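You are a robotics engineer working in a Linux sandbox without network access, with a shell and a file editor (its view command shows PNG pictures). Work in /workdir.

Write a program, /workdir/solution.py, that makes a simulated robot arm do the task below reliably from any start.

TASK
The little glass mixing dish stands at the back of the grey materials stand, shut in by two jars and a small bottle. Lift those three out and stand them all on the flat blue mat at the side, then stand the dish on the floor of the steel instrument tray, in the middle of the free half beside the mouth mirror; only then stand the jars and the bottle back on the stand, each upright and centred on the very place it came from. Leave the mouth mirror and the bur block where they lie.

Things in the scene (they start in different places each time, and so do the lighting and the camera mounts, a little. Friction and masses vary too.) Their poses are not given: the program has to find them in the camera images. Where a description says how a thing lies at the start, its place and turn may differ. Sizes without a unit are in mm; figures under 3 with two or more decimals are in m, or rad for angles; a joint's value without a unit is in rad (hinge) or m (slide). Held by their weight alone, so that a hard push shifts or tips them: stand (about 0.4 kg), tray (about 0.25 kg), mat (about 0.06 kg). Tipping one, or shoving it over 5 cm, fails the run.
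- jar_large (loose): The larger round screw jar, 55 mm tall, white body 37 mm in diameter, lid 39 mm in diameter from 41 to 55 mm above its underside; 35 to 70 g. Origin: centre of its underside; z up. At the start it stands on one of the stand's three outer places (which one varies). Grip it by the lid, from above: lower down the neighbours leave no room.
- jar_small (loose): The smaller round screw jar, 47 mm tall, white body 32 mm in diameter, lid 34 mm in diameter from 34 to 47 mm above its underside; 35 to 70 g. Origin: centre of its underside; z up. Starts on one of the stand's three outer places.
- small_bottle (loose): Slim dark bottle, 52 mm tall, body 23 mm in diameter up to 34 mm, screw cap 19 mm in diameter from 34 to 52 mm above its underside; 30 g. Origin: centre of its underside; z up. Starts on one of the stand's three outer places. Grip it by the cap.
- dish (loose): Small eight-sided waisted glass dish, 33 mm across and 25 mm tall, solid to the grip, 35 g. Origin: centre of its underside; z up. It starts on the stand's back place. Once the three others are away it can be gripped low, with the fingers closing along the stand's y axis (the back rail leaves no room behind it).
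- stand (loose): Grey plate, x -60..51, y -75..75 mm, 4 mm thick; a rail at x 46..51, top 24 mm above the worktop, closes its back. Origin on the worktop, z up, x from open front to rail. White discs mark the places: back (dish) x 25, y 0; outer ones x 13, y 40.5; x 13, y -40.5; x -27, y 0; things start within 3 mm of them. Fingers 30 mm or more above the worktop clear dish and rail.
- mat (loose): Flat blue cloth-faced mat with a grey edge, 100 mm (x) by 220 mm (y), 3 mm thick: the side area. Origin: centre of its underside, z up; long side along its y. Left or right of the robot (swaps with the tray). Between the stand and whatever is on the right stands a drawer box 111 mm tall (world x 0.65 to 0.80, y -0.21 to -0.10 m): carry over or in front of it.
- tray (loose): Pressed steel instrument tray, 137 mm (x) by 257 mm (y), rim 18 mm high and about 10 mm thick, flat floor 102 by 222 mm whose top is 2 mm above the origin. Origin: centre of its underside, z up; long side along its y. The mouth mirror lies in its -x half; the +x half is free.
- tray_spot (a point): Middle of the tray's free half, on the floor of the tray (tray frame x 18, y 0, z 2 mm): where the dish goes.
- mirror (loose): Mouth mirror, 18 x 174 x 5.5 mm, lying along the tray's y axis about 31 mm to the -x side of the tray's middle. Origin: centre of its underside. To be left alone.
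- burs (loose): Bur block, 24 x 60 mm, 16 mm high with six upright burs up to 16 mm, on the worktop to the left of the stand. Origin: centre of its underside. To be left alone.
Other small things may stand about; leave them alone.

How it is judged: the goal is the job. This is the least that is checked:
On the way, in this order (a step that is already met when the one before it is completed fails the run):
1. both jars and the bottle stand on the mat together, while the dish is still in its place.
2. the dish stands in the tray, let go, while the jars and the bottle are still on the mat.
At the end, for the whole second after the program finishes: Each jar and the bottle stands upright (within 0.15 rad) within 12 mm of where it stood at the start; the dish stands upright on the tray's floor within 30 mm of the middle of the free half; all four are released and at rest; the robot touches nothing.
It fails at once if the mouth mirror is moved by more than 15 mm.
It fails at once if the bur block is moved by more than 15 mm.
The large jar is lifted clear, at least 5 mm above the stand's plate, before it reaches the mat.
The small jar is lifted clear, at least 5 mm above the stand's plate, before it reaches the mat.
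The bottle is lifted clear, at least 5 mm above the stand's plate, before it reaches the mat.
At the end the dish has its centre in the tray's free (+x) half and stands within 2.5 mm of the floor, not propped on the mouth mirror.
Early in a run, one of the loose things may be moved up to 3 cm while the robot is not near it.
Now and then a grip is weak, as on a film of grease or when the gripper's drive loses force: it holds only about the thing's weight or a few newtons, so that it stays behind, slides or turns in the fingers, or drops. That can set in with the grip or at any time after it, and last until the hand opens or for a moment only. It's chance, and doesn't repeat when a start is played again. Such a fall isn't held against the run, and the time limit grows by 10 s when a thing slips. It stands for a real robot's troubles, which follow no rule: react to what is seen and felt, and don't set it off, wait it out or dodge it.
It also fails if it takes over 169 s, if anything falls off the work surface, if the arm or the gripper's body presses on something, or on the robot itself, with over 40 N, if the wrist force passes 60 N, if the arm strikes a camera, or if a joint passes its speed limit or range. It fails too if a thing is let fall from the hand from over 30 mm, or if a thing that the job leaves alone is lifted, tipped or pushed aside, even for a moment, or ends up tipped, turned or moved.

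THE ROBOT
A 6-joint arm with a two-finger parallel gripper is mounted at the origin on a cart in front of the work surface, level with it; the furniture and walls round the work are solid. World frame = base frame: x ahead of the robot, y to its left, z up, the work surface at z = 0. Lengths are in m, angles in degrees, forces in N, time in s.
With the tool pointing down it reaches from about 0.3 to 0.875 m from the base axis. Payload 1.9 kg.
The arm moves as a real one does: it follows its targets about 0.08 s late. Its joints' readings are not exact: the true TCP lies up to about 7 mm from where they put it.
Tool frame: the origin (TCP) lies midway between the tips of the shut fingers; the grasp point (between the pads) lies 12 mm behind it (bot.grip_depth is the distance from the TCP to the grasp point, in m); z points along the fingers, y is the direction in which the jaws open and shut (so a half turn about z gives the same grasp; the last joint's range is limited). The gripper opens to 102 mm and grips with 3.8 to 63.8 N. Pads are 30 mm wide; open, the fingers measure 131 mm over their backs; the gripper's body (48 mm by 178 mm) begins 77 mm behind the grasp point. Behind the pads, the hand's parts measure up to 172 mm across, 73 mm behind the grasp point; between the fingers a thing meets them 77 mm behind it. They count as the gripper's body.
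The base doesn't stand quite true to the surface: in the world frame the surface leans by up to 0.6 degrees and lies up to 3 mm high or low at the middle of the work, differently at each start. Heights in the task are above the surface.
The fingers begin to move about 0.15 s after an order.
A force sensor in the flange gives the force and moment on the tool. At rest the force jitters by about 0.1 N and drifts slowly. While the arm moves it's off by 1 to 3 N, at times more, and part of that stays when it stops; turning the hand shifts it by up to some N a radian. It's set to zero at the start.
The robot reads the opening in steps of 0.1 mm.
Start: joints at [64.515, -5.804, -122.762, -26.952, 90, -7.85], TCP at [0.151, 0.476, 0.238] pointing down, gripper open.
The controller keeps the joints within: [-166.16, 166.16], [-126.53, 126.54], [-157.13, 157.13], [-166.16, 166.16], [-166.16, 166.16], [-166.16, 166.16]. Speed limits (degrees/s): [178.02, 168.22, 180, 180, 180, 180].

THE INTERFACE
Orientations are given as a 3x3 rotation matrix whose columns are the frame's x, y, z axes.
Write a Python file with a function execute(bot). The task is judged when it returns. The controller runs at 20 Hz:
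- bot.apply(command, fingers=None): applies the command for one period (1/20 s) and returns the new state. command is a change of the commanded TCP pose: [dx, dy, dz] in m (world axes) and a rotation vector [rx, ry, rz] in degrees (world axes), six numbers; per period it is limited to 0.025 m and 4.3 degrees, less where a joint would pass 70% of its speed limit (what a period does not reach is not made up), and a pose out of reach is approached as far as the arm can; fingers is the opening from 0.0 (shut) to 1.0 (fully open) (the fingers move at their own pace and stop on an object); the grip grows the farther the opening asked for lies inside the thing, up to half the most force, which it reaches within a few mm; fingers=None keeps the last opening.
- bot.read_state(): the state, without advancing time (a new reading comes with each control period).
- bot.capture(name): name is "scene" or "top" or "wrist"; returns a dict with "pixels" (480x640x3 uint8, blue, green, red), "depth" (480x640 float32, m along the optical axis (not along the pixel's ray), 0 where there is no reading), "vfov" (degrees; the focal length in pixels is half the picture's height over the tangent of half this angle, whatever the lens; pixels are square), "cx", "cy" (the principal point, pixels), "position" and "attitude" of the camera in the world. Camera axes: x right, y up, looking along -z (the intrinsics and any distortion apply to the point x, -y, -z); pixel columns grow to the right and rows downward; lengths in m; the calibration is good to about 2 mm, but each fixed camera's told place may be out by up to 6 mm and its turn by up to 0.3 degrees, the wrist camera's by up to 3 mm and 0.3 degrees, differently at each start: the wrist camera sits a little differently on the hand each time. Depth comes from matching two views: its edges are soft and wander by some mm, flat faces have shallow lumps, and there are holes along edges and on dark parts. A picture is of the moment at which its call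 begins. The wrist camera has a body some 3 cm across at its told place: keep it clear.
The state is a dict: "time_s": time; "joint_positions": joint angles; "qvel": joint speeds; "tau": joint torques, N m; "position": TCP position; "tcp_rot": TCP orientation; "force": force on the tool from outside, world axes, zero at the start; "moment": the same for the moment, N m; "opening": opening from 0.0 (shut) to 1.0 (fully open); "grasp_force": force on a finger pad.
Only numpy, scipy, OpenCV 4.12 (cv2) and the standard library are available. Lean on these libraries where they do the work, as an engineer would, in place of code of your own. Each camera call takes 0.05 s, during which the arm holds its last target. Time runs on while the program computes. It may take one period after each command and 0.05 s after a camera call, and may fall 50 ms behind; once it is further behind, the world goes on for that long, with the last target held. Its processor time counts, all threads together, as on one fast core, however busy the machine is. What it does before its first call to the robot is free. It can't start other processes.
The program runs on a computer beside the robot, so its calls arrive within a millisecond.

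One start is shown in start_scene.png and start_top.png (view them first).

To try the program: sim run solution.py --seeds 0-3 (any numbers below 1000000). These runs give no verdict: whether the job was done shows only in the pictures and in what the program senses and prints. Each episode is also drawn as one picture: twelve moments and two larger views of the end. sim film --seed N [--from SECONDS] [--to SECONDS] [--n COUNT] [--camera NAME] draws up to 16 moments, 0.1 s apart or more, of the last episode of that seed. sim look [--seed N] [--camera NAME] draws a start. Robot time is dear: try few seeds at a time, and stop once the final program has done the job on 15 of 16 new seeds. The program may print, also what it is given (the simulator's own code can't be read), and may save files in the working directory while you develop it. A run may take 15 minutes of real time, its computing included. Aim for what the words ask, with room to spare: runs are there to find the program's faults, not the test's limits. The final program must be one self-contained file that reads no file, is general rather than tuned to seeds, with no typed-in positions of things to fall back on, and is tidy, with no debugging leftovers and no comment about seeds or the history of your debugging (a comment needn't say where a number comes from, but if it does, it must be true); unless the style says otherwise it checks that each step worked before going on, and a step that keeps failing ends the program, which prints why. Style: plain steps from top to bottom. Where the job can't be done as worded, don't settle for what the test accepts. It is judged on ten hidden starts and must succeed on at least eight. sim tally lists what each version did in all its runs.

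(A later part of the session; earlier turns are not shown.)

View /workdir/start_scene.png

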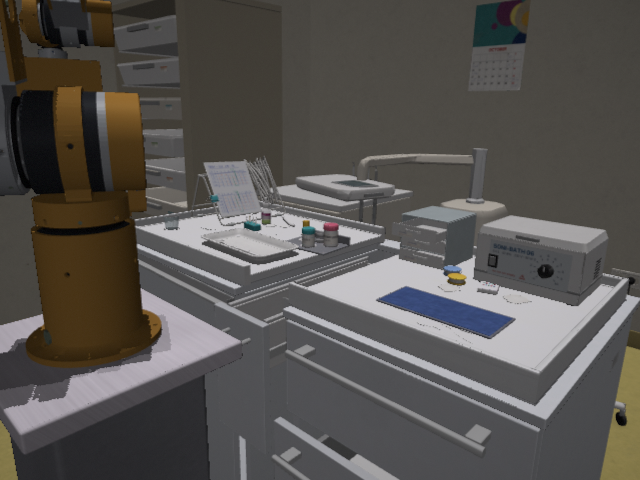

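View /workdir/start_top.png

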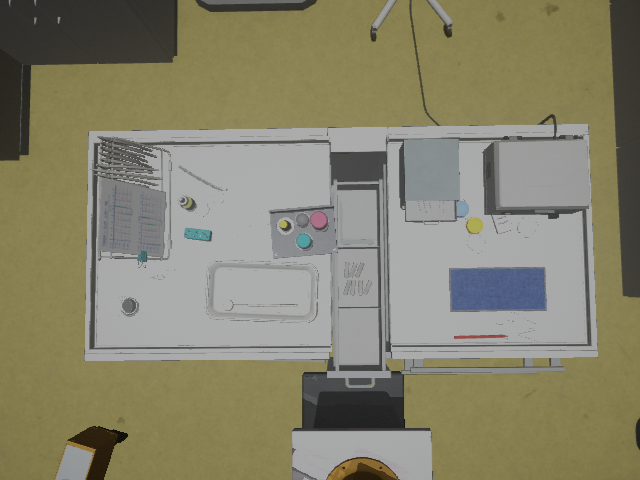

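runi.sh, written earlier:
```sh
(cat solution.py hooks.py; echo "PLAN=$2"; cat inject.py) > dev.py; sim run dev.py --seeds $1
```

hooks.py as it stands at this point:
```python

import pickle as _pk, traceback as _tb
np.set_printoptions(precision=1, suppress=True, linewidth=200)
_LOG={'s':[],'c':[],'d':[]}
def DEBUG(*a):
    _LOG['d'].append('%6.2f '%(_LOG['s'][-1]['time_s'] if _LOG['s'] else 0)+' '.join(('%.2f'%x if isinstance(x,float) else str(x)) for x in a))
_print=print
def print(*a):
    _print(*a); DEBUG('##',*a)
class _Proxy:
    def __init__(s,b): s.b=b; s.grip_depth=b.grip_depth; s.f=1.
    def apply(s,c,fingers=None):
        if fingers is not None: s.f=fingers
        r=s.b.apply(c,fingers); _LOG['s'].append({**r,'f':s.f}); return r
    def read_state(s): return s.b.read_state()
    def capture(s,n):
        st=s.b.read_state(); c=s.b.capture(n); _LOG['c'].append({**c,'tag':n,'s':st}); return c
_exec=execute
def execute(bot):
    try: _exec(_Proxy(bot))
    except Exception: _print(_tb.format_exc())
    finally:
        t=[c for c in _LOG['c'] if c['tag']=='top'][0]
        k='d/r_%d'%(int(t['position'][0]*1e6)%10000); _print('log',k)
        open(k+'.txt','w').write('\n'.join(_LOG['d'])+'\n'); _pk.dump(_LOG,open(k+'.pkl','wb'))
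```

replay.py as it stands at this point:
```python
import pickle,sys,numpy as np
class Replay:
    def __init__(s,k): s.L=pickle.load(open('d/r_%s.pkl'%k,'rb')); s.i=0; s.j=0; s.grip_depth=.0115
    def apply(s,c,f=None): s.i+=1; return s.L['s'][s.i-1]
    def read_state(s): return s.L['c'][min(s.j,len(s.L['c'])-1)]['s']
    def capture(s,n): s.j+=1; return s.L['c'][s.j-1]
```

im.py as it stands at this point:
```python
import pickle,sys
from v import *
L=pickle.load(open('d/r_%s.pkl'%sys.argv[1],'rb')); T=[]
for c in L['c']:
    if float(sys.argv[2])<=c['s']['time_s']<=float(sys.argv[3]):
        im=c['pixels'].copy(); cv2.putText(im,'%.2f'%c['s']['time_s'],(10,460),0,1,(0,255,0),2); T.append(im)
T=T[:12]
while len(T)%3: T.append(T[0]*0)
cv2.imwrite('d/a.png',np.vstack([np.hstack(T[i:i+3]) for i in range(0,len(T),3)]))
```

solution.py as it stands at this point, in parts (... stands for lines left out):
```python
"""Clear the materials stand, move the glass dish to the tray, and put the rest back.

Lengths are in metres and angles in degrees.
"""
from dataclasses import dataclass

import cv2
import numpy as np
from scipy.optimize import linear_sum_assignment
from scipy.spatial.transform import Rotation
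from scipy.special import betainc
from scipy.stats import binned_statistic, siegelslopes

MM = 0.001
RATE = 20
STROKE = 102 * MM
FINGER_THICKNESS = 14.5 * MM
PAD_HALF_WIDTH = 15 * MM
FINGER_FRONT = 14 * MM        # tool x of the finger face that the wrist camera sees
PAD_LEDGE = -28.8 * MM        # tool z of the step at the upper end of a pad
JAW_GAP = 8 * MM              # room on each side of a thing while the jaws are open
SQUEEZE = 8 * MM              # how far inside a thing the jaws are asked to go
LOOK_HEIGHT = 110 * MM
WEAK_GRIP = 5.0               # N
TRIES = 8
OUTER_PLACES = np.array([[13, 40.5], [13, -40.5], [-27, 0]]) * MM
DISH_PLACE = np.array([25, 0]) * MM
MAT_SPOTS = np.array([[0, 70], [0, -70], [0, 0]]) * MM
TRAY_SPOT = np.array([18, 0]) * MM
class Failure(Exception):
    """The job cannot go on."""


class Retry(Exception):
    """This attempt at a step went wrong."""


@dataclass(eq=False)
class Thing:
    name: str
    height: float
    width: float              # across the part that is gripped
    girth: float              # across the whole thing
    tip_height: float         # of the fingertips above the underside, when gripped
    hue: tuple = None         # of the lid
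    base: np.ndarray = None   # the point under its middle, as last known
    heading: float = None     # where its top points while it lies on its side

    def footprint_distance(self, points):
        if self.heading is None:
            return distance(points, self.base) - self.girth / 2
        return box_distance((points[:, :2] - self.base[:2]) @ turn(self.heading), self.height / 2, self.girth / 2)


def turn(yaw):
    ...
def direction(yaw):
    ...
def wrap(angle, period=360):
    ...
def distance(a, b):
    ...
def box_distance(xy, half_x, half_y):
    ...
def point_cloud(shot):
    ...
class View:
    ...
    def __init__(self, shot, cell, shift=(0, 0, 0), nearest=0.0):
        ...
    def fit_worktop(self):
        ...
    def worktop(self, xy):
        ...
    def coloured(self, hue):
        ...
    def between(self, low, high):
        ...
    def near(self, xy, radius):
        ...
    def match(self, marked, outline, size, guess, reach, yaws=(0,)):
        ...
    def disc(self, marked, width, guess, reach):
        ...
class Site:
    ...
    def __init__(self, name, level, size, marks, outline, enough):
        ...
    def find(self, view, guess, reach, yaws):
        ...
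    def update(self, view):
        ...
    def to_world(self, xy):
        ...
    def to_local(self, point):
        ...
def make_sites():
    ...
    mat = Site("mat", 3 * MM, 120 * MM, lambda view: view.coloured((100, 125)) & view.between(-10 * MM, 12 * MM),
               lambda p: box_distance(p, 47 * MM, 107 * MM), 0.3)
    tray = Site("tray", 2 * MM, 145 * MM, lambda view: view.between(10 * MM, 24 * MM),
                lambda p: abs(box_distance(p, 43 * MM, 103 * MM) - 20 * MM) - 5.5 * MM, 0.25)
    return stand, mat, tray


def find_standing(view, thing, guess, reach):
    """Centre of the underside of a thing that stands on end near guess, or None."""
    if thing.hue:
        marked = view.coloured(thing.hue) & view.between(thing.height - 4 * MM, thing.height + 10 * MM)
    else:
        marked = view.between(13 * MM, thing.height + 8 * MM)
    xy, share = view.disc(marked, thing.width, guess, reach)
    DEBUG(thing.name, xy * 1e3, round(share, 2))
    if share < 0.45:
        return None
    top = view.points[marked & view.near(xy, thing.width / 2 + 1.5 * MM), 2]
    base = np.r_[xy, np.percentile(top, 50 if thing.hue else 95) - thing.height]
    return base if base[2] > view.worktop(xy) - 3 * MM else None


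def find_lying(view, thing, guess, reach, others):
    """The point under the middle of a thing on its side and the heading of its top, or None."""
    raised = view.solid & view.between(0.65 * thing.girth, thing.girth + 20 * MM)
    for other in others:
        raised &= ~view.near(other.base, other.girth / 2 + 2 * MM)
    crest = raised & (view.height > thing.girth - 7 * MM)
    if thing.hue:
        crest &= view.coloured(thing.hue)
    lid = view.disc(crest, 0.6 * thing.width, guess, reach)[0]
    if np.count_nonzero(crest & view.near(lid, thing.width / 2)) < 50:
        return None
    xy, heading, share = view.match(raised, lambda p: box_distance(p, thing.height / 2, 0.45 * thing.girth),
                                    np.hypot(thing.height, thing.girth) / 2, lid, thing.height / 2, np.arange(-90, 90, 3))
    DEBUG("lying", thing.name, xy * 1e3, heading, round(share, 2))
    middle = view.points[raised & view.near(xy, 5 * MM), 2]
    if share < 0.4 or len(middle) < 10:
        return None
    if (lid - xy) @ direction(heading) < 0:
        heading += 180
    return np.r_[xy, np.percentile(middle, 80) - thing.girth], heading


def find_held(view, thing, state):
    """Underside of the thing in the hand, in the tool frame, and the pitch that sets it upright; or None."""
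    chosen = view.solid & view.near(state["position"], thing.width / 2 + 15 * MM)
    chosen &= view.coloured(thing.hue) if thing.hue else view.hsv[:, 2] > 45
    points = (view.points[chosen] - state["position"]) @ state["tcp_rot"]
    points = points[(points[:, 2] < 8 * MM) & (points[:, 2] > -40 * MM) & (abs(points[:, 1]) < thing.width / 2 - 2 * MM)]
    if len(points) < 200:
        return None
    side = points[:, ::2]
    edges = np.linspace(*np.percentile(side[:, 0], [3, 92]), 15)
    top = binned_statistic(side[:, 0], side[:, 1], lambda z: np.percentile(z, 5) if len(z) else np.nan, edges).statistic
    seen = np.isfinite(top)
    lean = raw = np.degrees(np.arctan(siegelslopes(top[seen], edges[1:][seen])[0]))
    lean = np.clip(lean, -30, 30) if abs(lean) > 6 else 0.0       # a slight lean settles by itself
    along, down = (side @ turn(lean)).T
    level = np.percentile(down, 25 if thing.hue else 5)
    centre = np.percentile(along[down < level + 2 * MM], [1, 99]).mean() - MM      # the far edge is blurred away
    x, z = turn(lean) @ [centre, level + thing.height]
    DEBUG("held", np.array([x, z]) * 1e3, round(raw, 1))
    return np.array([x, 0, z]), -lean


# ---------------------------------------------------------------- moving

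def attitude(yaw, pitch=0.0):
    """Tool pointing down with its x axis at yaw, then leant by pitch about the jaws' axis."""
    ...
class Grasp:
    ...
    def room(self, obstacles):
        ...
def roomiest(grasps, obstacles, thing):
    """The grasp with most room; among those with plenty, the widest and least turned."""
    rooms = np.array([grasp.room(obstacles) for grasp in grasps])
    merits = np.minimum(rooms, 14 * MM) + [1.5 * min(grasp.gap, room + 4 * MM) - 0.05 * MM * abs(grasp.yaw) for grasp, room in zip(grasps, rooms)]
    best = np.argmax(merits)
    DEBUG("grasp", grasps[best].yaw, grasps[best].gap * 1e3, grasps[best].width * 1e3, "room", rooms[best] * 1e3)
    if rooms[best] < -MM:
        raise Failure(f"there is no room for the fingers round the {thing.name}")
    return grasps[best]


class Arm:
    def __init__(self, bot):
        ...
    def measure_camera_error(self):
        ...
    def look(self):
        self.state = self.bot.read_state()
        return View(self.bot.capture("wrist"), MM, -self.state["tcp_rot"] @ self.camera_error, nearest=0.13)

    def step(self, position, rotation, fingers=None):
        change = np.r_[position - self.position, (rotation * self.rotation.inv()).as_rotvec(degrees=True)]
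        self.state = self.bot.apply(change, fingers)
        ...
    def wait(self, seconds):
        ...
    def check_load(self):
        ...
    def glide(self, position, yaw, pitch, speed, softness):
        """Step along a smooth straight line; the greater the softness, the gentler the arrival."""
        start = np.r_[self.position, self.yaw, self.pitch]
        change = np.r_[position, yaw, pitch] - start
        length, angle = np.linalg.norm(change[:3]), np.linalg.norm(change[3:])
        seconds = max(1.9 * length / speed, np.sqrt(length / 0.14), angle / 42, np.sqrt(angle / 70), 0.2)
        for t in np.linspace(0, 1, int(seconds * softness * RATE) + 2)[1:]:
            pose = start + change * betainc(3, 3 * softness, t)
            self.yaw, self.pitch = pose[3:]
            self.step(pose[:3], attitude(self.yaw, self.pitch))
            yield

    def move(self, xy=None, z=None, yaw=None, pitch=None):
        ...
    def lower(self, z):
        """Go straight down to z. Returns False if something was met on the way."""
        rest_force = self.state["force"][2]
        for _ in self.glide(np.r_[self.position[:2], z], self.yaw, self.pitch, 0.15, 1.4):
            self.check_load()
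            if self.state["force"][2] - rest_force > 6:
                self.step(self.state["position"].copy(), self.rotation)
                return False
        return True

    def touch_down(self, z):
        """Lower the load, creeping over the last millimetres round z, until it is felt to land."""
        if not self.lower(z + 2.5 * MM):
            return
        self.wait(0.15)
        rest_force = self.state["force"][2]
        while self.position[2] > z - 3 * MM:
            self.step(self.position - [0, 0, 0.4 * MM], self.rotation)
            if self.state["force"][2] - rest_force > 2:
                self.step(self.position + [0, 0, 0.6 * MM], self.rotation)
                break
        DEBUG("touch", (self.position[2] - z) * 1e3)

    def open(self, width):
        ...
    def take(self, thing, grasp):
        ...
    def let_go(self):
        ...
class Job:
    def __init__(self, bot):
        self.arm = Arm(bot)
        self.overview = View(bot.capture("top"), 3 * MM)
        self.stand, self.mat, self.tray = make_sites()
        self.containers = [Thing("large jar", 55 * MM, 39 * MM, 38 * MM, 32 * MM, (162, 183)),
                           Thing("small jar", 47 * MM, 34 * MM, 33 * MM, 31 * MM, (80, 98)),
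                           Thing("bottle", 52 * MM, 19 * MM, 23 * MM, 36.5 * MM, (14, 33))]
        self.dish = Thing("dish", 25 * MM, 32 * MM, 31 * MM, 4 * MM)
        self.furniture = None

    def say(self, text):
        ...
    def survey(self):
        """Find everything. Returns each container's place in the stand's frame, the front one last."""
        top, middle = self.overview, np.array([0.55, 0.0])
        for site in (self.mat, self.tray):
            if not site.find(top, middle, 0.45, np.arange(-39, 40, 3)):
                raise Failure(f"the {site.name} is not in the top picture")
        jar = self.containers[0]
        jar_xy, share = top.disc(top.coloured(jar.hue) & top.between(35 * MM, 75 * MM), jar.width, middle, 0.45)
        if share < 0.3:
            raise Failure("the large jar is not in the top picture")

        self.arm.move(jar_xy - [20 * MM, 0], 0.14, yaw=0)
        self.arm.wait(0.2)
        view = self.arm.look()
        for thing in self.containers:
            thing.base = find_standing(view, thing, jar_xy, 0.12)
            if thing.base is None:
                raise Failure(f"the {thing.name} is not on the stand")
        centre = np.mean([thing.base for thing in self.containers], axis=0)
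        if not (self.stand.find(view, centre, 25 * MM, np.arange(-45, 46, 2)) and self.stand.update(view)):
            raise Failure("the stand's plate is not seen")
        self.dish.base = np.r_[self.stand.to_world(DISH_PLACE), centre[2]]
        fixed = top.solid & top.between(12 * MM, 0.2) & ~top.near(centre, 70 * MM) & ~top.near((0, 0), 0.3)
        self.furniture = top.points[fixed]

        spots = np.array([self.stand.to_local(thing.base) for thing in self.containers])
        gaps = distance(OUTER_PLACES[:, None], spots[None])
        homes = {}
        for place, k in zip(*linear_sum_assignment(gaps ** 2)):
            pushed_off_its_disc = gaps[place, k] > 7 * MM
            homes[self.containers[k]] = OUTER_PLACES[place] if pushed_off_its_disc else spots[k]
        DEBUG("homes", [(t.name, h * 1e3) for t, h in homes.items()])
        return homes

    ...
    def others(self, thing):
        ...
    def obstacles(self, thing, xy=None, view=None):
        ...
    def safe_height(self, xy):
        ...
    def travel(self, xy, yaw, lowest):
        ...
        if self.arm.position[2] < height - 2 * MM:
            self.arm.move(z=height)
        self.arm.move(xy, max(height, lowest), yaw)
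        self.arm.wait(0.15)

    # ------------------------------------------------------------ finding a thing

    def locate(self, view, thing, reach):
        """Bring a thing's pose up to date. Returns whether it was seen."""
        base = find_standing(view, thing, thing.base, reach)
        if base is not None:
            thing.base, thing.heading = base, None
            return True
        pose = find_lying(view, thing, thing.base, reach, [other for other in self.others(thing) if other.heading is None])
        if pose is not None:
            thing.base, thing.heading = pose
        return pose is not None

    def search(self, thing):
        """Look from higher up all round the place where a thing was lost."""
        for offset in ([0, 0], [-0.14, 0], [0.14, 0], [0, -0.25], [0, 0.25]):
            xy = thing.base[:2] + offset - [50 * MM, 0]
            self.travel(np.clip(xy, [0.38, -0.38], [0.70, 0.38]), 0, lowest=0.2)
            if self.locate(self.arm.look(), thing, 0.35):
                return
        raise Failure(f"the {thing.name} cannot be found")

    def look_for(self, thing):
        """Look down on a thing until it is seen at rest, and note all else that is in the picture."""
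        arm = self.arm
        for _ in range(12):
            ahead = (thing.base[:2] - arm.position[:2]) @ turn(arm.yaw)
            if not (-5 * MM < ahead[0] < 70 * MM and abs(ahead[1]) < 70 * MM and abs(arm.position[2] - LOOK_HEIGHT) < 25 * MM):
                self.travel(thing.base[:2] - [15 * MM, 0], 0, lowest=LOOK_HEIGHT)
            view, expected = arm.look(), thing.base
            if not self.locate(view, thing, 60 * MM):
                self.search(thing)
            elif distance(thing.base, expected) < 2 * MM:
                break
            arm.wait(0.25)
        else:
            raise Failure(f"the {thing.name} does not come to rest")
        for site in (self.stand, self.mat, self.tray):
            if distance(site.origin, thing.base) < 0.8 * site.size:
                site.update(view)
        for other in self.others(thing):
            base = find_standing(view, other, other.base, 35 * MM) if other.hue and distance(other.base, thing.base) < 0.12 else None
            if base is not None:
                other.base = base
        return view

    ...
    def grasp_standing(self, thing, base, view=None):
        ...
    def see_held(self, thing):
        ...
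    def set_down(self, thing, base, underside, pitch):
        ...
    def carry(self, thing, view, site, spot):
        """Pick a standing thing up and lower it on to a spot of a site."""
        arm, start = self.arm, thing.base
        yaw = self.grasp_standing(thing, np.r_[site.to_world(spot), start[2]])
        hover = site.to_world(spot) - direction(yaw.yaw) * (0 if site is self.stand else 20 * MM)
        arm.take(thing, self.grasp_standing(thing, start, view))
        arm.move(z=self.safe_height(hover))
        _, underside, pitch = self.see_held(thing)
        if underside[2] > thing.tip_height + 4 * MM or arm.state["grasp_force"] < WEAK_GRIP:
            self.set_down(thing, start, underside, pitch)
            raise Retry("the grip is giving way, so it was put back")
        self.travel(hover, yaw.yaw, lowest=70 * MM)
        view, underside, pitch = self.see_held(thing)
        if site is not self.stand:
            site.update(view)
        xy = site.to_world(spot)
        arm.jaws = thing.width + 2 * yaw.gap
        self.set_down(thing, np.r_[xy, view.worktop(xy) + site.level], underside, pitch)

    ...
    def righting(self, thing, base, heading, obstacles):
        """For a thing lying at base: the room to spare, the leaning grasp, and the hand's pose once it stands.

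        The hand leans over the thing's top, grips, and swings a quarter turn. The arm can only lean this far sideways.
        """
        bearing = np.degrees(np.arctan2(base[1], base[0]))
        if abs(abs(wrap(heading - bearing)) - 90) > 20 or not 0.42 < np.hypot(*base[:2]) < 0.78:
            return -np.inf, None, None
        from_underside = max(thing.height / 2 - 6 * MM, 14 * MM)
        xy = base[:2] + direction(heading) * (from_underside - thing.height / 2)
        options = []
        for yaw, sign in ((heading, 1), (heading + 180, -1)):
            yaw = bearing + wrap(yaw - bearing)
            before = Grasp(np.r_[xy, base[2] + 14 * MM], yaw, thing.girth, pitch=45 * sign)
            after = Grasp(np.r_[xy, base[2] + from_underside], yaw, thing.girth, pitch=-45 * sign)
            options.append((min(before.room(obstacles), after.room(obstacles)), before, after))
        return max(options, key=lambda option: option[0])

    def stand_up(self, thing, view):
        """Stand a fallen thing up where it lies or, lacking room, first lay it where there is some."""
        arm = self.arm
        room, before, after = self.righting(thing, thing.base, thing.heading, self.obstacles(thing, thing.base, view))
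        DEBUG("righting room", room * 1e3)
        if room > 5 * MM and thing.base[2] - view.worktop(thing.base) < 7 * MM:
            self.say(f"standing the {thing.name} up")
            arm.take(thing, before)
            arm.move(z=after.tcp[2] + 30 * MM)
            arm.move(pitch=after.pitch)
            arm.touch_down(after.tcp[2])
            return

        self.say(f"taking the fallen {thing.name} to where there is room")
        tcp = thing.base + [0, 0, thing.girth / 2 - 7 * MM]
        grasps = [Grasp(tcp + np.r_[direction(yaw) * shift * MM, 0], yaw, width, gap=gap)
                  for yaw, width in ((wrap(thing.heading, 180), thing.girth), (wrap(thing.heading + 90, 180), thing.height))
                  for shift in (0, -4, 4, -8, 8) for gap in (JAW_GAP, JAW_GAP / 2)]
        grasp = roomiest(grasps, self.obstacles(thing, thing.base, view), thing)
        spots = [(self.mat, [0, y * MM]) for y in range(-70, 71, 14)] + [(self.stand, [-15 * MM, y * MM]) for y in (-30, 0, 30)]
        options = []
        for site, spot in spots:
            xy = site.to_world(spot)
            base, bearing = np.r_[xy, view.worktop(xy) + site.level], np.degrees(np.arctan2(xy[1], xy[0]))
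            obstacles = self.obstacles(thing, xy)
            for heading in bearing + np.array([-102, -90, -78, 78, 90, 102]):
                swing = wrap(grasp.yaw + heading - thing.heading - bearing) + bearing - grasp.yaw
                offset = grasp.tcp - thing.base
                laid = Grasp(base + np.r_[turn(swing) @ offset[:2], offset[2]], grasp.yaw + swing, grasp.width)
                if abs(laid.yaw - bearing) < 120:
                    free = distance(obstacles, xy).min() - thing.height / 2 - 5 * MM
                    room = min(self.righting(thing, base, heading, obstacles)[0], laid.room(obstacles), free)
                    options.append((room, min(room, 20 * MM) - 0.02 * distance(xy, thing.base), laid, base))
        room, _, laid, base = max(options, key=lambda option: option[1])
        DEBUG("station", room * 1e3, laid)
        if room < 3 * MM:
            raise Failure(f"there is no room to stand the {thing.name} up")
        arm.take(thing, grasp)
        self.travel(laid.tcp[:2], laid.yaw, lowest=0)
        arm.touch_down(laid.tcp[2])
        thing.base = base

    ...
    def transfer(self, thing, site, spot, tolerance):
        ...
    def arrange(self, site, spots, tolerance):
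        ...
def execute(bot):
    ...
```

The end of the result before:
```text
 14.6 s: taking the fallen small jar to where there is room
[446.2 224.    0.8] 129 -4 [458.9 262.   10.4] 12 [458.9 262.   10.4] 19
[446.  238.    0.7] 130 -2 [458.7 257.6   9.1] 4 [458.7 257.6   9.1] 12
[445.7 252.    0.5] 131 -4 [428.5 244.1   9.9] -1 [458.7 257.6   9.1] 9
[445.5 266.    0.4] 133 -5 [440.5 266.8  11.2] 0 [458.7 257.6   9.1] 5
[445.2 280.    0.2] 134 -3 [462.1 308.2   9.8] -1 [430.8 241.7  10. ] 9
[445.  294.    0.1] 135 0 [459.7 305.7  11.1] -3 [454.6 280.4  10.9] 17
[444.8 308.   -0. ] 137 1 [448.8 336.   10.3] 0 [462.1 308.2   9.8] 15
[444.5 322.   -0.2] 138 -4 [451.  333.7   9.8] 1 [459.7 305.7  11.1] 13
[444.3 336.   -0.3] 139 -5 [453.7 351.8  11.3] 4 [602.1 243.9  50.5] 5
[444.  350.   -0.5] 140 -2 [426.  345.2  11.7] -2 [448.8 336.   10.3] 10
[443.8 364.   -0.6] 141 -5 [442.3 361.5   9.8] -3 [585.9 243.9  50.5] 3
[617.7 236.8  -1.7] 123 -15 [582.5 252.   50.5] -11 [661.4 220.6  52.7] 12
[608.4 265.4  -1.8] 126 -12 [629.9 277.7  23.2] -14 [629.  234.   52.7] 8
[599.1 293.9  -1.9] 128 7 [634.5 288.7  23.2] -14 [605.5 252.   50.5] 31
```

```bash
cd /workdir; python3 - <<'E'
s=open('solution.py').read()
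s=s.replace("""        self.overview = View(bot.capture("top"), 3 * MM)
""","""        shot = bot.capture("top")
        self.overview = View({**shot, "depth": cv2.medianBlur(shot["depth"], 3)}, 3 * MM)
""")
s=s.replace("top.between(12 * MM, 0.2)","top.between(15 * MM, 0.2)")
s=s.replace("""    merits = np.minimum(rooms, 14 * MM) + [1.5 * min(grasp.gap, room + 4 * MM) - 0.05 * MM * abs(grasp.yaw) for grasp, room in zip(grasps, rooms)]
""","""    merits = [min(room, 14 * MM) + 1.5 * min(grasp.gap, room + 4 * MM) - 0.4 * grasp.width - 0.05 * MM * abs(grasp.yaw)
              for grasp, room in zip(grasps, rooms)]
""")
s=s.replace("among those with plenty, the widest and least turned.","among those with plenty, one across the thing, wide open and little turned.")
open('solution.py','w').write(s)
E
rm d/r_*; sh runi.sh 1 "{1:(('mat',(0,0)),90,50),5:(('mat',(0,0)),60,-50)}"; grep -v -E "(jar|bottle|stand|mat) \[" d/r_*.txt; grep lying d/r_*.txt
```

```text
seed 1: stopped at 126.27 s: the program stopped with an error, or used up its computing time (126.27 s, 0.88 s of it while the program computed)
  peaks (forces smoothed over 0.04 s; joint_speed as a share of its limit): {'wrist_N': 37.37, 'joint_speed': 0.7}
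  printed:
    Traceback (most recent call last):
      File "/workdir/dev.py", line 722, in execute
        open(k+'.txt','w').write('\n'.join(_LOG['d'])+'\n'); _pk.dump(_LOG,open(k+'.pkl','wb'))
                                                             ~~~~~~~~^^^^^^^^^^^^^^^^^^^^^^^^^^
    OSError: [Errno 27] File too large
    INJECT small jar 11.9
     11.9 s: small jar: injected
     14.6 s: taking the fallen small jar to where there is room
     30.4 s: standing the small jar up
     52.6 s: the small jar stands on the mat, 1.0 mm from its spot
     62.3 s: the large jar stands on the mat, 0.0 mm from its spot
     71.0 s: the bottle stands on the mat, 0.0 mm from its spot
    INJECT dish 79.7
     79.7 s: dish: injected
     95.7 s: the dish stands on the tray, 2.0 mm from its spot
    106.7 s: the bottle stands on the stand, 1.2 mm from its spot
    116.0 s: the large jar stands on the stand, 0.7 mm from its spot
    125.2 s: the small jar stands on the stand, 1.4 mm from its spot
    Done.
    log d/r_3394
seed 1 drawn, picture: /workdir/pics/film_14_1.png
1 run
  0.00 camera [-0.5 -1.5 -0.2]
  0.00 tray [ 460. -309.] 0 0.87
  3.25 homes [('small jar', array([15.2, 39.2])), ('large jar', array([ 13. , -42.1])), ('bottle', array([-27.,   0.]))]
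  4.32 grasp 0 8.00 34.00 room 14.02
  6.79 grip 33.36 31.90
 11.94 ## INJECT small jar 11.90
 11.94 ##  11.9 s: small jar: injected
 14.64 righting room -inf
 14.64 ##  14.6 s: taking the fallen small jar to where there is room
 14.64 grasp -90.00 8.00 33.00 room 46.39
 14.64 station 25.96 Grasp(tcp=array([0.4, 0.3, 0. ]), yaw=np.float64(113.82827096983405), width=0.033, pitch=0.0, gap=0.008)
 21.50 grip 32.68 31.90
 28.90 touch -0.10
 30.45 righting room 25.59
 30.45 ##  30.4 s: standing the small jar up
 37.31 grip 33.09 31.89
 41.11 touch 0.70
 45.56 grasp 0 8.00 34.00 room 77.86
 45.56 grasp 0 8.00 34.00 room 75.02
 47.96 grip 33.36 31.90
 48.51 held [-0.  30.6] 1.50
 49.26 held [-0.1 30.5] 1.90
 51.11 touch -0.50
 52.61 ##  52.6 s: the small jar stands on the mat, 1.0 mm from its spot
 54.11 grasp 0 8.00 39.00 room 66.81
 54.11 grasp 0 8.00 39.00 room 16.79
 56.51 grip 38.36 31.90
 57.21 held [ 0.4 31.7] 1.50
 58.71 held [ 0.5 31.7] 1.60
 60.86 touch 0.30
 62.31 ##  62.3 s: the large jar stands on the mat, 0.0 mm from its spot
 63.51 grasp 0 8.00 19.00 room 19.00
 63.51 grasp 0 8.00 19.00 room 33.07
 65.81 grip 17.96 31.75
 66.36 held [ 0.4 36. ] 4.90
 67.71 held [ 0.4 36. ] 3.70
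 69.51 touch -0.10
 70.96 ##  71.0 s: the bottle stands on the mat, 0.0 mm from its spot
 72.64 dish [644.4 276.7] 0.75
 75.74 grip 31.20 31.90
 79.74 ## INJECT dish 79.70
 79.74 ##  79.7 s: dish: injected
 81.99 dish [437.8 284.2] 0.22
 83.64 dish [531.8 293.2] 0.7
 85.14 dish [529.8 291.2] 0.68
 85.44 dish [530.8 291.2] 0.68
 85.44 grasp 5 8.00 32.00 room 4.33
 88.37 grip 33.90 31.90
 88.92 held [1.2 2.8] 2.70
 92.42 held [1.2 2.9] 1.80
 92.42 tray [ 459. -314.] -2 0.59
 95.42 dish [ 477.  -316.6] 0.66
 95.72 dish [ 477.  -316.6] 0.65
 95.72 tray [ 459. -314.] -2 0.56
 95.72 ##  95.7 s: the dish stands on the tray, 2.0 mm from its spot
 95.72 dish [ 477.  -316.6] 0.65
 95.72 tray [ 459. -314.] -2 0.57
 99.40 grasp 0 8.00 19.00 room 48.85
 99.40 grasp 0 8.00 19.00 room 17.00
101.75 grip 17.96 31.81
102.30 held [-1.  34.9] 3.80
103.60 held [-1.3 34.9] 3.10
105.20 touch 0.30
106.65 ## 106.7 s: the bottle stands on the stand, 1.2 mm from its spot
108.00 grasp 0 8.00 39.00 room 22.88
108.00 grasp 0 8.00 39.00 room 66.31
110.40 grip 38.22 31.90
111.10 held [-1.  30.5] 1.60
112.55 held [-0.9 30.5] 1.20
114.55 touch 0.70
116.05 ## 116.0 s: the large jar stands on the stand, 0.7 mm from its spot
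117.65 grasp 20 8.00 34.00 room 14.86
117.65 grasp 0 8.00 34.00 room 53.59
120.12 grip 33.36 31.90
120.67 held [-1.6 29.4] 1.30
122.08 held [-1.3 29.5] 1.10
123.72 touch 0.30
125.22 ## 125.2 s: the small jar stands on the stand, 1.4 mm from its spot
126.12 ## Done.
 14.34 lying small jar [422.2 324.3] -90 0.75
 14.64 lying small jar [423.2 325.3] -90 0.75
 30.45 lying small jar [445. 322.] -66 0.76
```

```bash
cd /workdir; python3 - <<'E'
s=open('hooks.py').read()
s=s.replace("_pk.dump(_LOG,open(k+'.pkl','wb'))","_pk.dump({**_LOG,'c':[]},open(k+'.pkl','wb'))\n        for i in range(0,len(_LOG['c']),15): _pk.dump(_LOG['c'][i:i+15],open(k+'.c%02d'%(i//15),'wb'))\n        open(k+'.n','w').write(str(len(_LOG['c'])))")
s=s.replace("_LOG['s'].append({**r,'f':s.f})","_LOG['s'].append({**r,'f':s.f,'c':c})")
open('hooks.py','w').write(s)
open('lg.py','w').write('''import pickle
def load(k):
    L=pickle.load(open('d/r_%s.pkl'%k,'rb')); n=int(open('d/r_%s.n'%k).read())
    for i in range((n+14)//15): L['c']+=pickle.load(open('d/r_%s.c%02d'%(k,i),'rb'))
    return L
''')
for f,o,n in(('im.py',"pickle.load(open('d/r_%s.pkl'%sys.argv[1],'rb'))","__import__('lg').load(sys.argv[1])"),('replay.py',"pickle.load(open('d/r_%s.pkl'%k,'rb'))","__import__('lg').load(k)")):
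    s=open(f).read().replace(o,n); open(f,'w').write(s)
E
df -h . | tail -1; sim film --seed 1 --from 77 --to 96 --n 16 --camera wrist; sim film --seed 1 --from 30 --to 45 --n 12
```

```text
/dev/vda        252G  2.1G   80G   3% /
picture: /workdir/pics/part_0_1.png
picture: /workdir/pics/part_1_1.png
```

View /workdir/pics/part_0_1.png

View /workdir/pics/part_1_1.png

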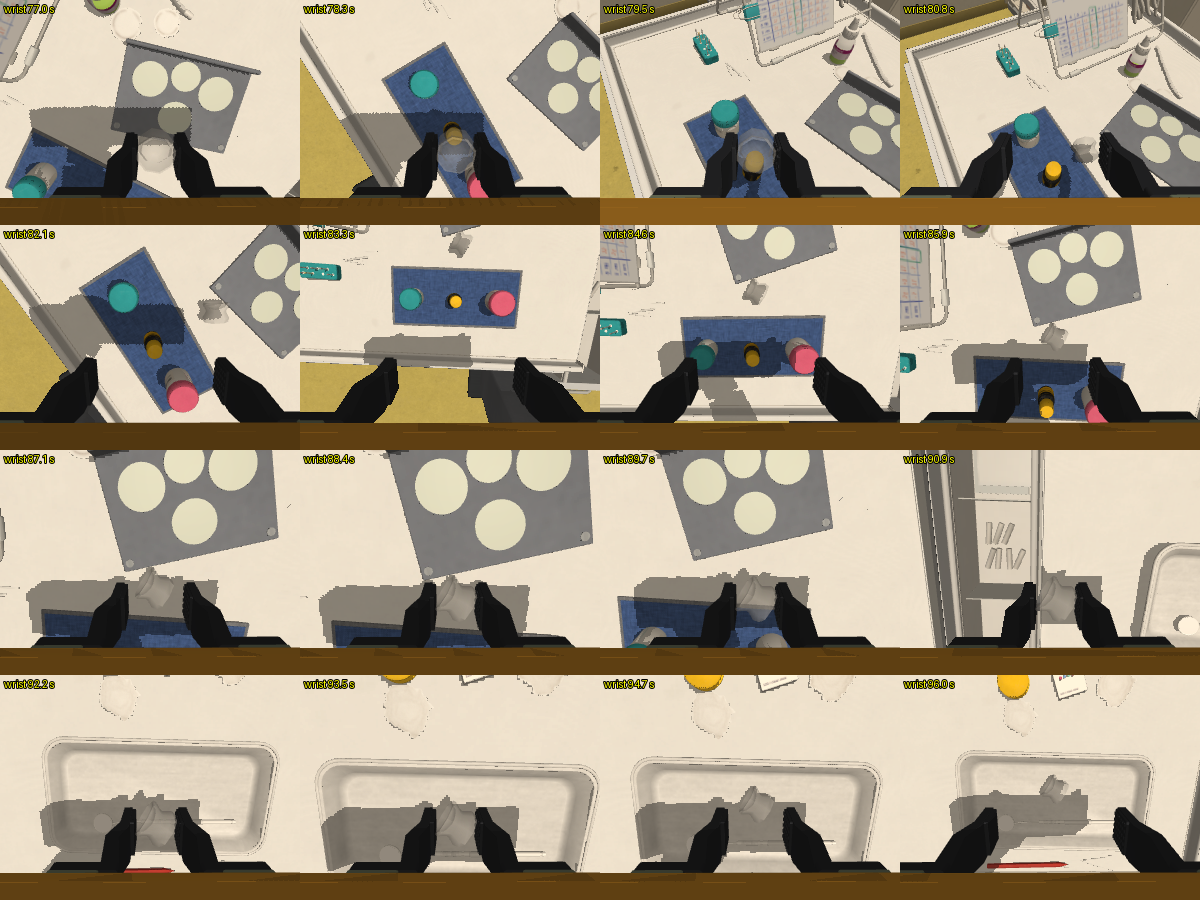

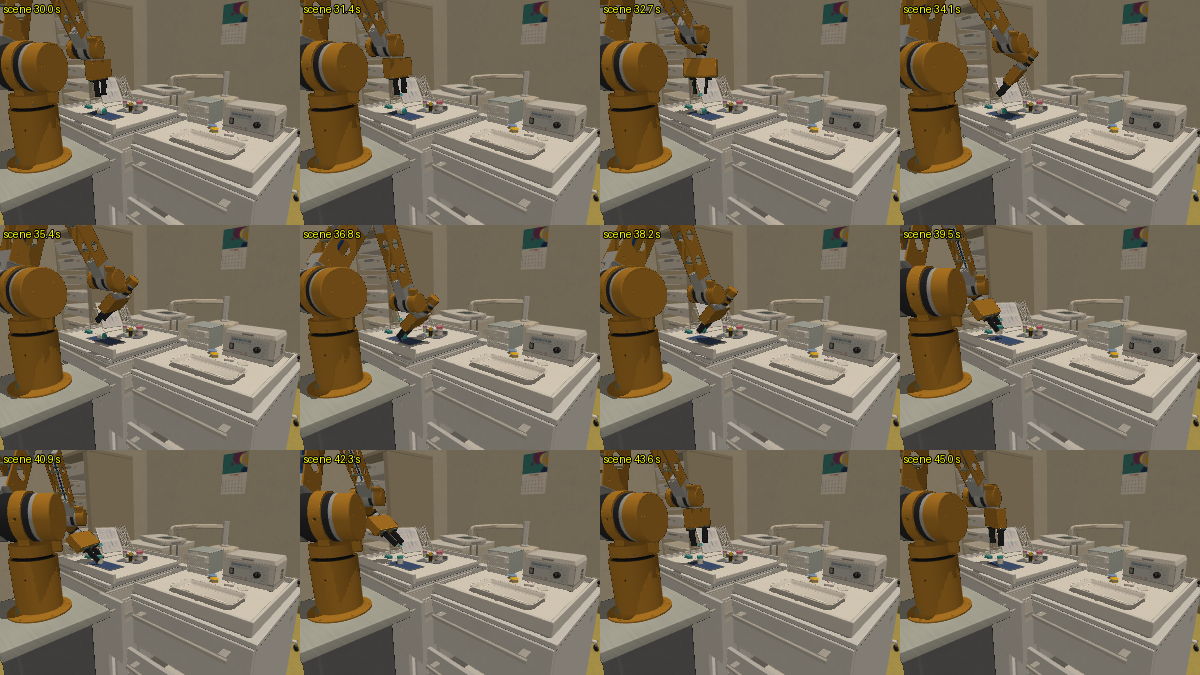

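```bash
cd /workdir; python3 - <<'E'
s=open('solution.py').read()
s=s.replace("""        length, angle = np.linalg.norm(change[:3]), np.linalg.norm(change[3:])
        seconds = max(1.9 * length / speed, np.sqrt(length / 0.14), angle / 42, np.sqrt(angle / 70), 0.2)
""","""        length, angle = np.linalg.norm(change[:3]), np.linalg.norm(change[3:])
        last_joint = abs(change[3] - bearing(position) + bearing(start)) + 1.4 * abs(change[4])
        seconds = max(1.9 * length / speed, np.sqrt(length / 0.14), angle / 42, np.sqrt(angle / 70), last_joint / 56, 0.2)
""")
s=s.replace('''def wrap(''','''def bearing(point):
    """Direction of a point from the robot's base."""
    return np.degrees(np.arctan2(point[1], point[0]))


def wrap(''')
s=s.replace("""        if not self.lower(z + 2.5 * MM):
            return
""","""        if not self.lower(z + 2.5 * MM):
            self.move(z=self.position[2] + 3 * MM)
            self.wait(0.2)
            if not self.lower(z + 2.5 * MM):      # felt twice: it has landed early
                return
""")
s=s.replace("self.pitch, 0.15, 1.4)","self.pitch, 0.14, 1.4)").replace("rest_force > 6:","rest_force > 5:")
s=s.replace("""        self.state = self.bot.read_state()
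        return View(""","""        self.state = self.bot.read_state()
        if abs(self.state["qvel"]).max() < 0.5 and np.linalg.norm(self.state["position"] - self.position) > 3 * MM:
            # The controller cut a move short: go on from where the arm really is.
            DEBUG("RESYNC")
            self.position, self.rotation = self.state["position"].copy(), Rotation.from_matrix(self.state["tcp_rot"])
        return View(""")
s=s.replace("""        bearing = np.degrees(np.arctan2(base[1], base[0]))
        if abs(abs(wrap(heading - bearing))""","""        if abs(abs(wrap(heading - bearing(base)))""")
s=s.replace("yaw = bearing + wrap(yaw - bearing)","yaw = bearing(base) + wrap(yaw - bearing(base))")
s=s.replace("return max(options, key=lambda option: option[0])","return max(options, key=lambda option: min(option[0], 15 * MM) - 0.01 * MM * abs(option[1].yaw - self.arm.yaw))")
s=s.replace("base, bearing = np.r_[xy, view.worktop(xy) + site.level], np.degrees(np.arctan2(xy[1], xy[0]))","base = np.r_[xy, view.worktop(xy) + site.level]")
s=s.replace("for heading in bearing + ","for heading in bearing(xy) + ")
s=s.replace("swing = wrap(grasp.yaw + heading - thing.heading - bearing) + bearing - grasp.yaw","swing = wrap(heading - thing.heading)")
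s=s.replace("abs(laid.yaw - bearing) < 120","abs(laid.yaw - bearing(xy)) < 120")
s=s.replace("- 0.02 * distance(xy, thing.base), laid","- 0.02 * distance(xy, thing.base) - 0.02 * MM * abs(swing), laid")
open('solution.py','w').write(s)
E
cat > exp.py <<'E'
def _exec(bot):
    job=Job(bot); homes=job.survey(); arm=job.arm; d=job.dish
    job.arrange(job.mat, list(zip(homes, MAT_SPOTS)), 15 * MM)
    v=job.look_for(d); job.carry(d,v,job.stand,np.array([-20,0])*MM); arm.let_go(); v=job.look_for(d)
    h=bearing(d.base)-90; xy=d.base[:2].copy(); z=d.base[2]
    for k in range(3):
        arm.take(d,Grasp(np.r_[xy,z+14*MM],h,32*MM,pitch=45)); arm.move(z=z+45*MM); arm.move(pitch=-45); arm.touch_down(z+(15.5 if k%2==0 else 12.5)*MM); arm.let_go()
        arm.wait(.3); v=arm.look(); xy=v.disc(v.between(.014,.04),.03,xy,.03)[0]; print(k,arm.state['time_s'],xy*1e3)
        arm.move(yaw=h+60); arm.wait(.2); arm.look()
E
rm d/r_*; cat solution.py hooks.py exp.py > dev.py; sim run dev.py --seeds 3; grep -E "touch|grip|RESY" d/r_*.txt | tail -8
cat > dv.py <<'E'
from lg import load
exec(open('solution.py').read())
L=load(181); T=[]
for c in L['c'][-7:]:
    v=View(c,MM,nearest=.13); xy=v.disc(v.between(.014,.04),.03,c['s']['position'],.03)[0]
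    H=np.zeros((60,60)); m=v.near(xy,.029); i,j=np.rint((v.points[m,:2]-xy)*1e3+30).astype(int).T; np.maximum.at(H,(i,j),v.height[m]*1e3-4)
    T.append(cv2.resize(cv2.applyColorMap(np.clip((H-10)/25*255,0,255).astype(np.uint8),cv2.COLORMAP_JET),None,fx=4,fy=4,interpolation=0))
    r=distance(v.points[m],xy)*1e3; h=v.height[m]*1e3-4
    print([round(float(np.median(h[(r>=k)&(r<k+2)])),1) for k in range(0,18,2)],h.max())
cv2.imwrite('d/a.png',np.hstack(T))
E
python3 dv.py
```

View /workdir/d/a.png

```text
seed 3: ran (87.57 s, 0.27 s of it while the program computed)
  peaks (forces smoothed over 0.04 s; joint_speed as a share of its limit): {'wrist_N': 6.05, 'joint_speed': 0.49}
  printed:
     13.3 s: the bottle stands on the mat, 1.0 mm from its spot
     23.8 s: the small jar stands on the mat, 1.0 mm from its spot
     32.9 s: the large jar stands on the mat, 0.0 mm from its spot
    0 57.9417 [584. 169.]
    1 71.1417 [584. 173.]
    2 84.4417 [584. 175.]
    log d/r_181
seed 3 drawn, picture: /workdir/pics/film_15_3.png
1 run
 41.04 grip 31.60 31.90
 44.59 touch -0.50
 51.14 grip 30.66 31.90
 55.19 touch -0.50
 64.34 grip 29.98 31.90
 68.39 touch -0.50
 77.59 grip 29.85 31.90
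 81.69 touch -0.90
[16.6, 16.6, 17.1, 17.9, 18.8, 20.9, 23.6, 16.1, 0.8] 166.47078
[27.1, 27.3, 27.9, 28.5, 29.2, 27.7, 21.9, 16.1, 1.8] 169.13496
[26.9, 27.4, 28.2, 28.6, 28.4, 25.2, 23.9, 13.9, 2.0] 169.71335
[25.0, 25.1, 25.2, 25.2, 25.2, 25.0, 24.3, 15.0, 1.2] 170.34995
[25.5, 25.1, 24.9, 25.0, 24.9, 24.8, 24.4, 16.2, 1.4] 169.734
[27.2, 27.7, 27.8, 28.0, 26.2, 24.9, 21.9, 9.9, 2.1] 170.28754
[28.4, 28.3, 28.5, 27.9, 27.4, 25.1, 22.7, 13.8, 1.6] 169.64577
```

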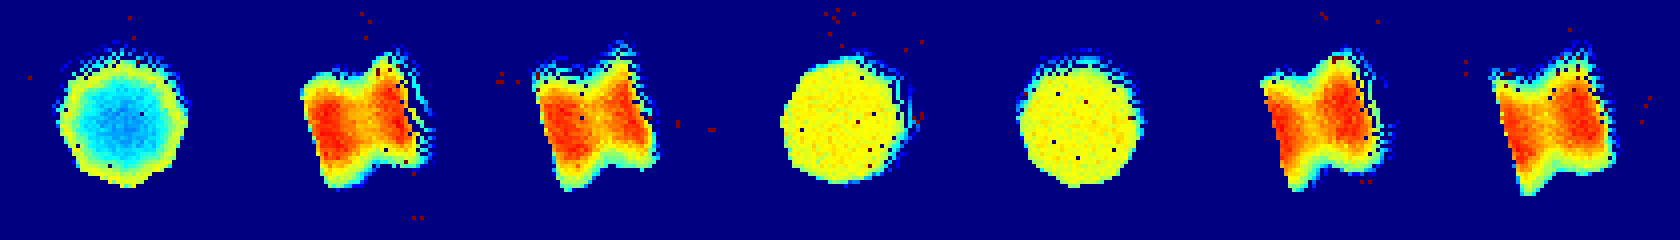

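```bash
cd /workdir; cat > dv.py <<'E'
from lg import load
exec(open('solution.py').read())
np.set_printoptions(precision=1,suppress=True,linewidth=200)
L=load(181)
for c in L['c'][-7:]:
    v=View(c,MM,nearest=.13); xy,sh=v.disc(v.between(.013,.042),.032,c['s']['position'],.03)
    P=v.points[v.solid&v.near(xy,.010)&v.between(.010,.045)]; x,y=(P[:,:2]-xy).T*1e3
    k=np.linalg.lstsq(np.c_[x*x,2*x*y,y*y,x,y,x*0+1],P[:,2]*1e3,rcond=None)[0]
    w,V=np.linalg.eigh([[k[0],k[1]],[k[1],k[2]]]); a=V[:,1]*np.sign(V[1,1])
    print(round(sh,2),w*1e3,bearing(a).round(),'slope',(k[3:5]@a).round(3))
    P=v.points[v.solid&v.near(xy,.02)&v.between(.010,.045)]; u,t=((P[:,:2]-xy)@turn(bearing(a))).T*1e3
    print('   ',np.array([np.median(P[(abs(t)<4)&(abs(u-q)<.75),2]*1e3) if ((abs(t)<4)&(abs(u-q)<.75)).any() else 0 for q in np.arange(-15,15.1,1.5)]))
E
python3 dv.py
```

```text
0.76 [29.4 32.2] 173.0 slope 0.083
    [23.5 23.8 21.7 19.9 18.7 18.  17.7 17.2 16.9 17.  17.1 16.9 17.4 17.8 18.7 19.1 20.3 22.8 24.1 23.9  0. ]
0.68 [-44.7  46. ] 105.0 slope -0.074
    [ 0.  15.7 24.1 30.  30.5 30.7 30.4 29.5 28.8 27.7 27.3 27.2 27.3 28.1 29.  29.9 30.6 29.8  0.   0.   0. ]
0.67 [-45.5  54.4] 106.0 slope 0.089
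    [ 0.  29.2 30.1 30.6 30.4 29.9 29.4 28.8 28.  27.3 27.4 27.9 28.9 29.5 30.3 30.6  0.   0.   0.   0.   0. ]
0.77 [-1.3  1.9] 153.0 slope -0.001
    [23.7 24.5 25.  25.2 25.3 25.7 25.3 25.6 25.4 25.3 25.3 25.3 25.2 25.4 25.4 25.4 25.6 25.4 24.8 24.3  0. ]
0.78 [-4.5 -0.4] 75.0 slope 0.015
    [ 0.  24.5 25.  25.4 25.4 25.1 25.2 25.2 25.4 25.4 25.8 25.5 25.5 25.5 25.8 25.5 25.6 25.6 25.3 25.   0. ]
0.64 [-47.6  28.9] 105.0 slope 0.215
    [ 0.   0.  30.3 30.4 29.7 29.  28.1 27.2 27.  27.5 28.3 29.  29.9 30.5 30.9 30.5 29.8 28.1  0.   0.   0. ]
0.7 [-40.2  19.4] 103.0 slope 0.262
    [ 0.  30.3 30.5 29.4 29.  28.3 27.9 27.  27.2 28.  29.  29.8 30.3 30.7 30.6 29.9 27.9  0.   0.   0.   0. ]
```

```bash
cd /workdir; python3 - <<'E'
s=open('solution.py').read()
a=s.index("def find_standing"); b=s.index("def find_held")
s=s[:a]+'''def find_standing(view, thing, guess, reach):
    """The pose of a container that stands upright near guess, or None."""
    lid = view.coloured(thing.hue) & view.between(thing.height - 4 * MM, thing.height + 10 * MM)
    xy, share = view.disc(lid, thing.width, guess, reach)
    DEBUG(thing.name, xy * 1e3, round(share, 2))
    if share < 0.45:
        return None
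    return Pose(np.r_[xy, np.median(view.points[lid & view.near(xy, thing.width / 2), 2]) - thing.height])


def find_lying(view, thing, guess, reach, free):
    """The pose of a container that lies on its side near guess, among the free points, or None."""
    raised = free & view.solid & view.between(0.65 * thing.girth, thing.girth + 20 * MM)
    crest = raised & view.coloured(thing.hue) & (view.height > thing.girth - 7 * MM)
    lid = view.disc(crest, 0.6 * thing.width, guess, reach)[0]
    if np.count_nonzero(crest & view.near(lid, thing.width / 2)) < 50:
        return None
    xy, heading, share = view.match(raised, lambda p: box_distance(p, thing.height / 2, 0.45 * thing.girth),
                                    np.hypot(thing.height, thing.girth) / 2, lid, thing.height / 2, np.arange(-90, 90, 3))
    DEBUG("lying", thing.name, xy * 1e3, heading, round(share, 2))
    middle = view.points[raised & view.near(xy, 5 * MM), 2]
    if share < 0.4 or len(middle) < 10:
        return None
    if (lid - xy) @ direction(heading) < 0:
        heading += 180
    return Pose(np.r_[xy, np.percentile(middle, 80) - thing.girth], heading)


def find_dish(view, dish, guess, reach, free):
    """The pose of the dish, or None. From above it is a bowl if upright, flat if upside down, a saddle on its side."""
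    raised = free & view.between(13 * MM, 45 * MM)
    xy, share = view.disc(raised, dish.width, guess, reach)
    body = view.points[raised & view.solid & view.near(xy, 18 * MM)] - np.r_[xy, 0]
    x, y, z = body[np.hypot(body[:, 0], body[:, 1]) < 10 * MM].T
    if share < 0.45 or len(z) < 50:
        return None
    a, b, c = np.linalg.lstsq(np.c_[x * x, 2 * x * y, y * y, x, y, np.ones(len(z))], z, rcond=None)[0][:3]
    bends, axes = np.linalg.eigh([[a, b], [b, c]])       # per metre
    top = np.percentile(body[:, 2], 97)
    DEBUG("dish", xy * 1e3, bends, round(share, 2))
    if top - view.worktop(xy) < dish.height - 3 * MM:
        return None
    if bends[0] > 12:
        return Pose(np.r_[xy, top - dish.height])
    if bends[0] > -12:
        return Pose(np.r_[xy, top - dish.height], bearing(xy) + 90, upside_down=True)
    heading = bearing(axes[:, 1])
    ridge = body[body[:, 2] > top - 5 * MM]
    along, across = (ridge[:, :2] @ turn(heading)).T
    middle = np.percentile(along, [2, 98]).mean(), np.median(across)
    waist = (abs(along - middle[0]) < 6 * MM) & (abs(across - middle[1]) < 4 * MM)
    if np.count_nonzero(waist) < 10:
        return None
    mouth_ahead = np.polyfit(along[waist], ridge[waist, 2], 1)[0] < 0       # the waist is nearer the mouth
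    return Pose(np.r_[xy + turn(heading) @ middle, top - dish.girth], heading if mouth_ahead else heading + 180)


'''+s[b:]
s=s.replace('''@dataclass(eq=False)
class Thing:''','''class Pose(NamedTuple):
    base: np.ndarray          # the point under a thing's middle
    heading: float = None     # None if it is upright; if not, the side to raise
    upside_down: bool = False


@dataclass(eq=False)
class Thing:''')
s=s.replace("from dataclasses import dataclass\n","from dataclasses import dataclass\nfrom typing import NamedTuple\n")
s=s.replace('''    base: np.ndarray = None   # the point under its middle, as last known
    heading: float = None     # where its top points while it lies on its side
''','''    base: np.ndarray = None   # these three are its pose, as last known
    heading: float = None
    upside_down: bool = False

    def note(self, pose):
        """Take over a pose if there is one. Returns whether there was."""
        if pose is not None:
            self.base, self.heading, self.upside_down = pose
        return pose is not None

    @property
    def length(self):
        """Along its heading, when it has fallen."""
        return self.girth if self.upside_down else self.height
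''')
s=s.replace("@ turn(self.heading), self.height / 2,","@ turn(self.heading), self.length / 2,")
s=s.replace("""            thing.base = find_standing(view, thing, jar_xy, 0.12)
            if thing.base is None:""","""            if not thing.note(find_standing(view, thing, jar_xy, 0.12)):""")
a=s.index("    def locate("); b=s.index("    def look_for")
s=s[:a]+'''    def locate(self, view, thing, reach):
        """The thing's pose, if it is within reach of where it was last known to be."""
        free = np.ones(len(view.points), bool)
        for other in self.others(thing):
            free &= ~view.near(other.base, other.girth / 2)
        if thing is self.dish:
            return find_dish(view, thing, thing.base, reach, free)
        return find_standing(view, thing, thing.base, reach) or find_lying(view, thing, thing.base, reach, free)

    def search(self, thing):
        """Look from higher up all round the place where a thing was lost."""
        for offset in ([0, 0], [-0.14, 0], [0.14, 0], [0, -0.25], [0, 0.25]):
            xy = thing.base[:2] + offset - [50 * MM, 0]
            self.travel(np.clip(xy, [0.38, -0.38], [0.70, 0.38]), 0, lowest=0.2)
            pose = self.locate(self.arm.look(), thing, 0.35)
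            if pose and distance(self.furniture, pose.base).min() > 6 * MM:
                return pose
        raise Failure(f"the {thing.name} cannot be found")

'''+s[b:]
s=s.replace("""            if not self.locate(view, thing, 60 * MM):
                self.search(thing)
""","""            if not thing.note(self.locate(view, thing, 60 * MM)):
                thing.note(self.search(thing))
""")
s=s.replace("""        for other in self.others(thing):
            base = find_standing(view, other, other.base, 35 * MM) if other.hue and distance(other.base, thing.base) < 0.12 else None
            if base is not None:
                other.base = base
""","""        for other in self.containers:
            if other is not thing and distance(other.base, thing.base) < 0.12:
                other.note(find_standing(view, other, other.base, 35 * MM))
""")
s=s.replace("""        from_underside = max(thing.height / 2 - 6 * MM, 14 * MM)
        xy = base[:2] + direction(heading) * (from_underside - thing.height / 2)""","""        from_underside = max(thing.length / 2 - 6 * MM, 14 * MM)
        xy = base[:2] + direction(heading) * (from_underside - thing.length / 2)""")
s=s.replace("(wrap(thing.heading + 90, 180), thing.height))","(wrap(thing.heading + 90, 180), thing.length))")
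s=s.replace(".min() - thing.height / 2 - 5 * MM",".min() - thing.length / 2 - 5 * MM")
s=s.replace("""        yaw = self.grasp_standing(thing, np.r_[site.to_world(spot), start[2]])
        hover = site.to_world(spot) - direction(yaw.yaw)""","""        landing = self.grasp_standing(thing, np.r_[site.to_world(spot), start[2]])
        hover = site.to_world(spot) - direction(landing.yaw)""").replace("yaw.yaw","landing.yaw").replace("yaw.gap","landing.gap")
open('solution.py','w').write(s)
s=open('inject.py').read()
open('inject.py','w').write(s)
E
cat > dv.py <<'E'
from lg import load
exec(open('solution.py').read()); DEBUG=lambda *a:None
L=load(181); d=Thing("dish", 25 * MM, 32 * MM, 31 * MM, 4 * MM)
for c in L['c'][-7:]:
    v=View(c,MM,nearest=.13); print(find_dish(v,d,c['s']['position'],.3,np.ones(len(v.points),bool)))
E
python3 dv.py;  rm d/r_*; sh runi.sh 5 "{2:(('tray',(15,0)),-70,50),5:(('stand',(-20,0)),-50,62)}"; grep -v -E "^ *[0-9.]+ (large jar|small jar|bottle|stand|mat) \[" d/r_*.txt
```

```text
Pose(base=array([5.87828660e-01, 1.68010285e-01, 2.12533996e-04]), heading=None, upside_down=False)
Pose(base=array([5.84425700e-01, 1.67216354e-01, 5.55830598e-05]), heading=np.float64(104.70850850886265), upside_down=False)
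Pose(base=array([5.85612039e-01, 1.68383804e-01, 7.55586624e-05]), heading=np.float64(106.1621948903273), upside_down=False)
Pose(base=array([0.5830598 , 0.17231989, 0.00149078]), heading=np.float64(106.46473389316726), upside_down=True)
Pose(base=array([0.58175335, 0.17235799, 0.00152935]), heading=np.float64(106.50315081720149), upside_down=True)
Pose(base=array([5.84061936e-01, 1.72436903e-01, 1.50230989e-04]), heading=np.float64(-75.21955124710628), upside_down=False)
Pose(base=array([5.85060535e-01, 1.73019005e-01, 1.41862813e-04]), heading=np.float64(-76.90285439406563), upside_down=False)
seed 5: ran (43.93 s, 0.18 s of it while the program computed)
  peaks (forces smoothed over 0.04 s; joint_speed as a share of its limit): {'wrist_N': 3.69, 'joint_speed': 0.53}
  printed:
     14.7 s: the small jar stands on the mat, 1.2 mm from its spot
    INJECT bottle 24.5
     24.5 s: bottle: injected
    Stopped: the bottle cannot be found.
    log d/r_9110
seed 5 drawn, picture: /workdir/pics/film_16_5.png
1 run
  0.00 camera [2.6 1.2 1.8]
  0.00 tray [490. 255.] 0 0.88
  3.45 homes [('small jar', array([11.5, 40.8])), ('bottle', array([ 12.4, -36.4])), ('large jar', array([-29.8,  -1.1]))]
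  4.47 grasp 0 8.00 34.00 room 61.44
  4.47 grasp 15 8.00 34.00 room 12.24
  7.18 grip 33.36 31.90
  7.93 held [ 0.5 30.6] 1.90
 10.78 held [ 0.5 30.5] 0.90
 13.18 touch 0.30
 14.68 ##  14.7 s: the small jar stands on the mat, 1.2 mm from its spot
 17.08 grasp -10 8.00 19.00 room 15.01
 19.53 grip 17.96 31.82
 24.53 ## INJECT bottle 24.50
 24.53 ##  24.5 s: bottle: injected
 33.13 lying bottle [502.2 251.1] -66 0.54
 42.58 ## Stopped: the bottle cannot be found.
```

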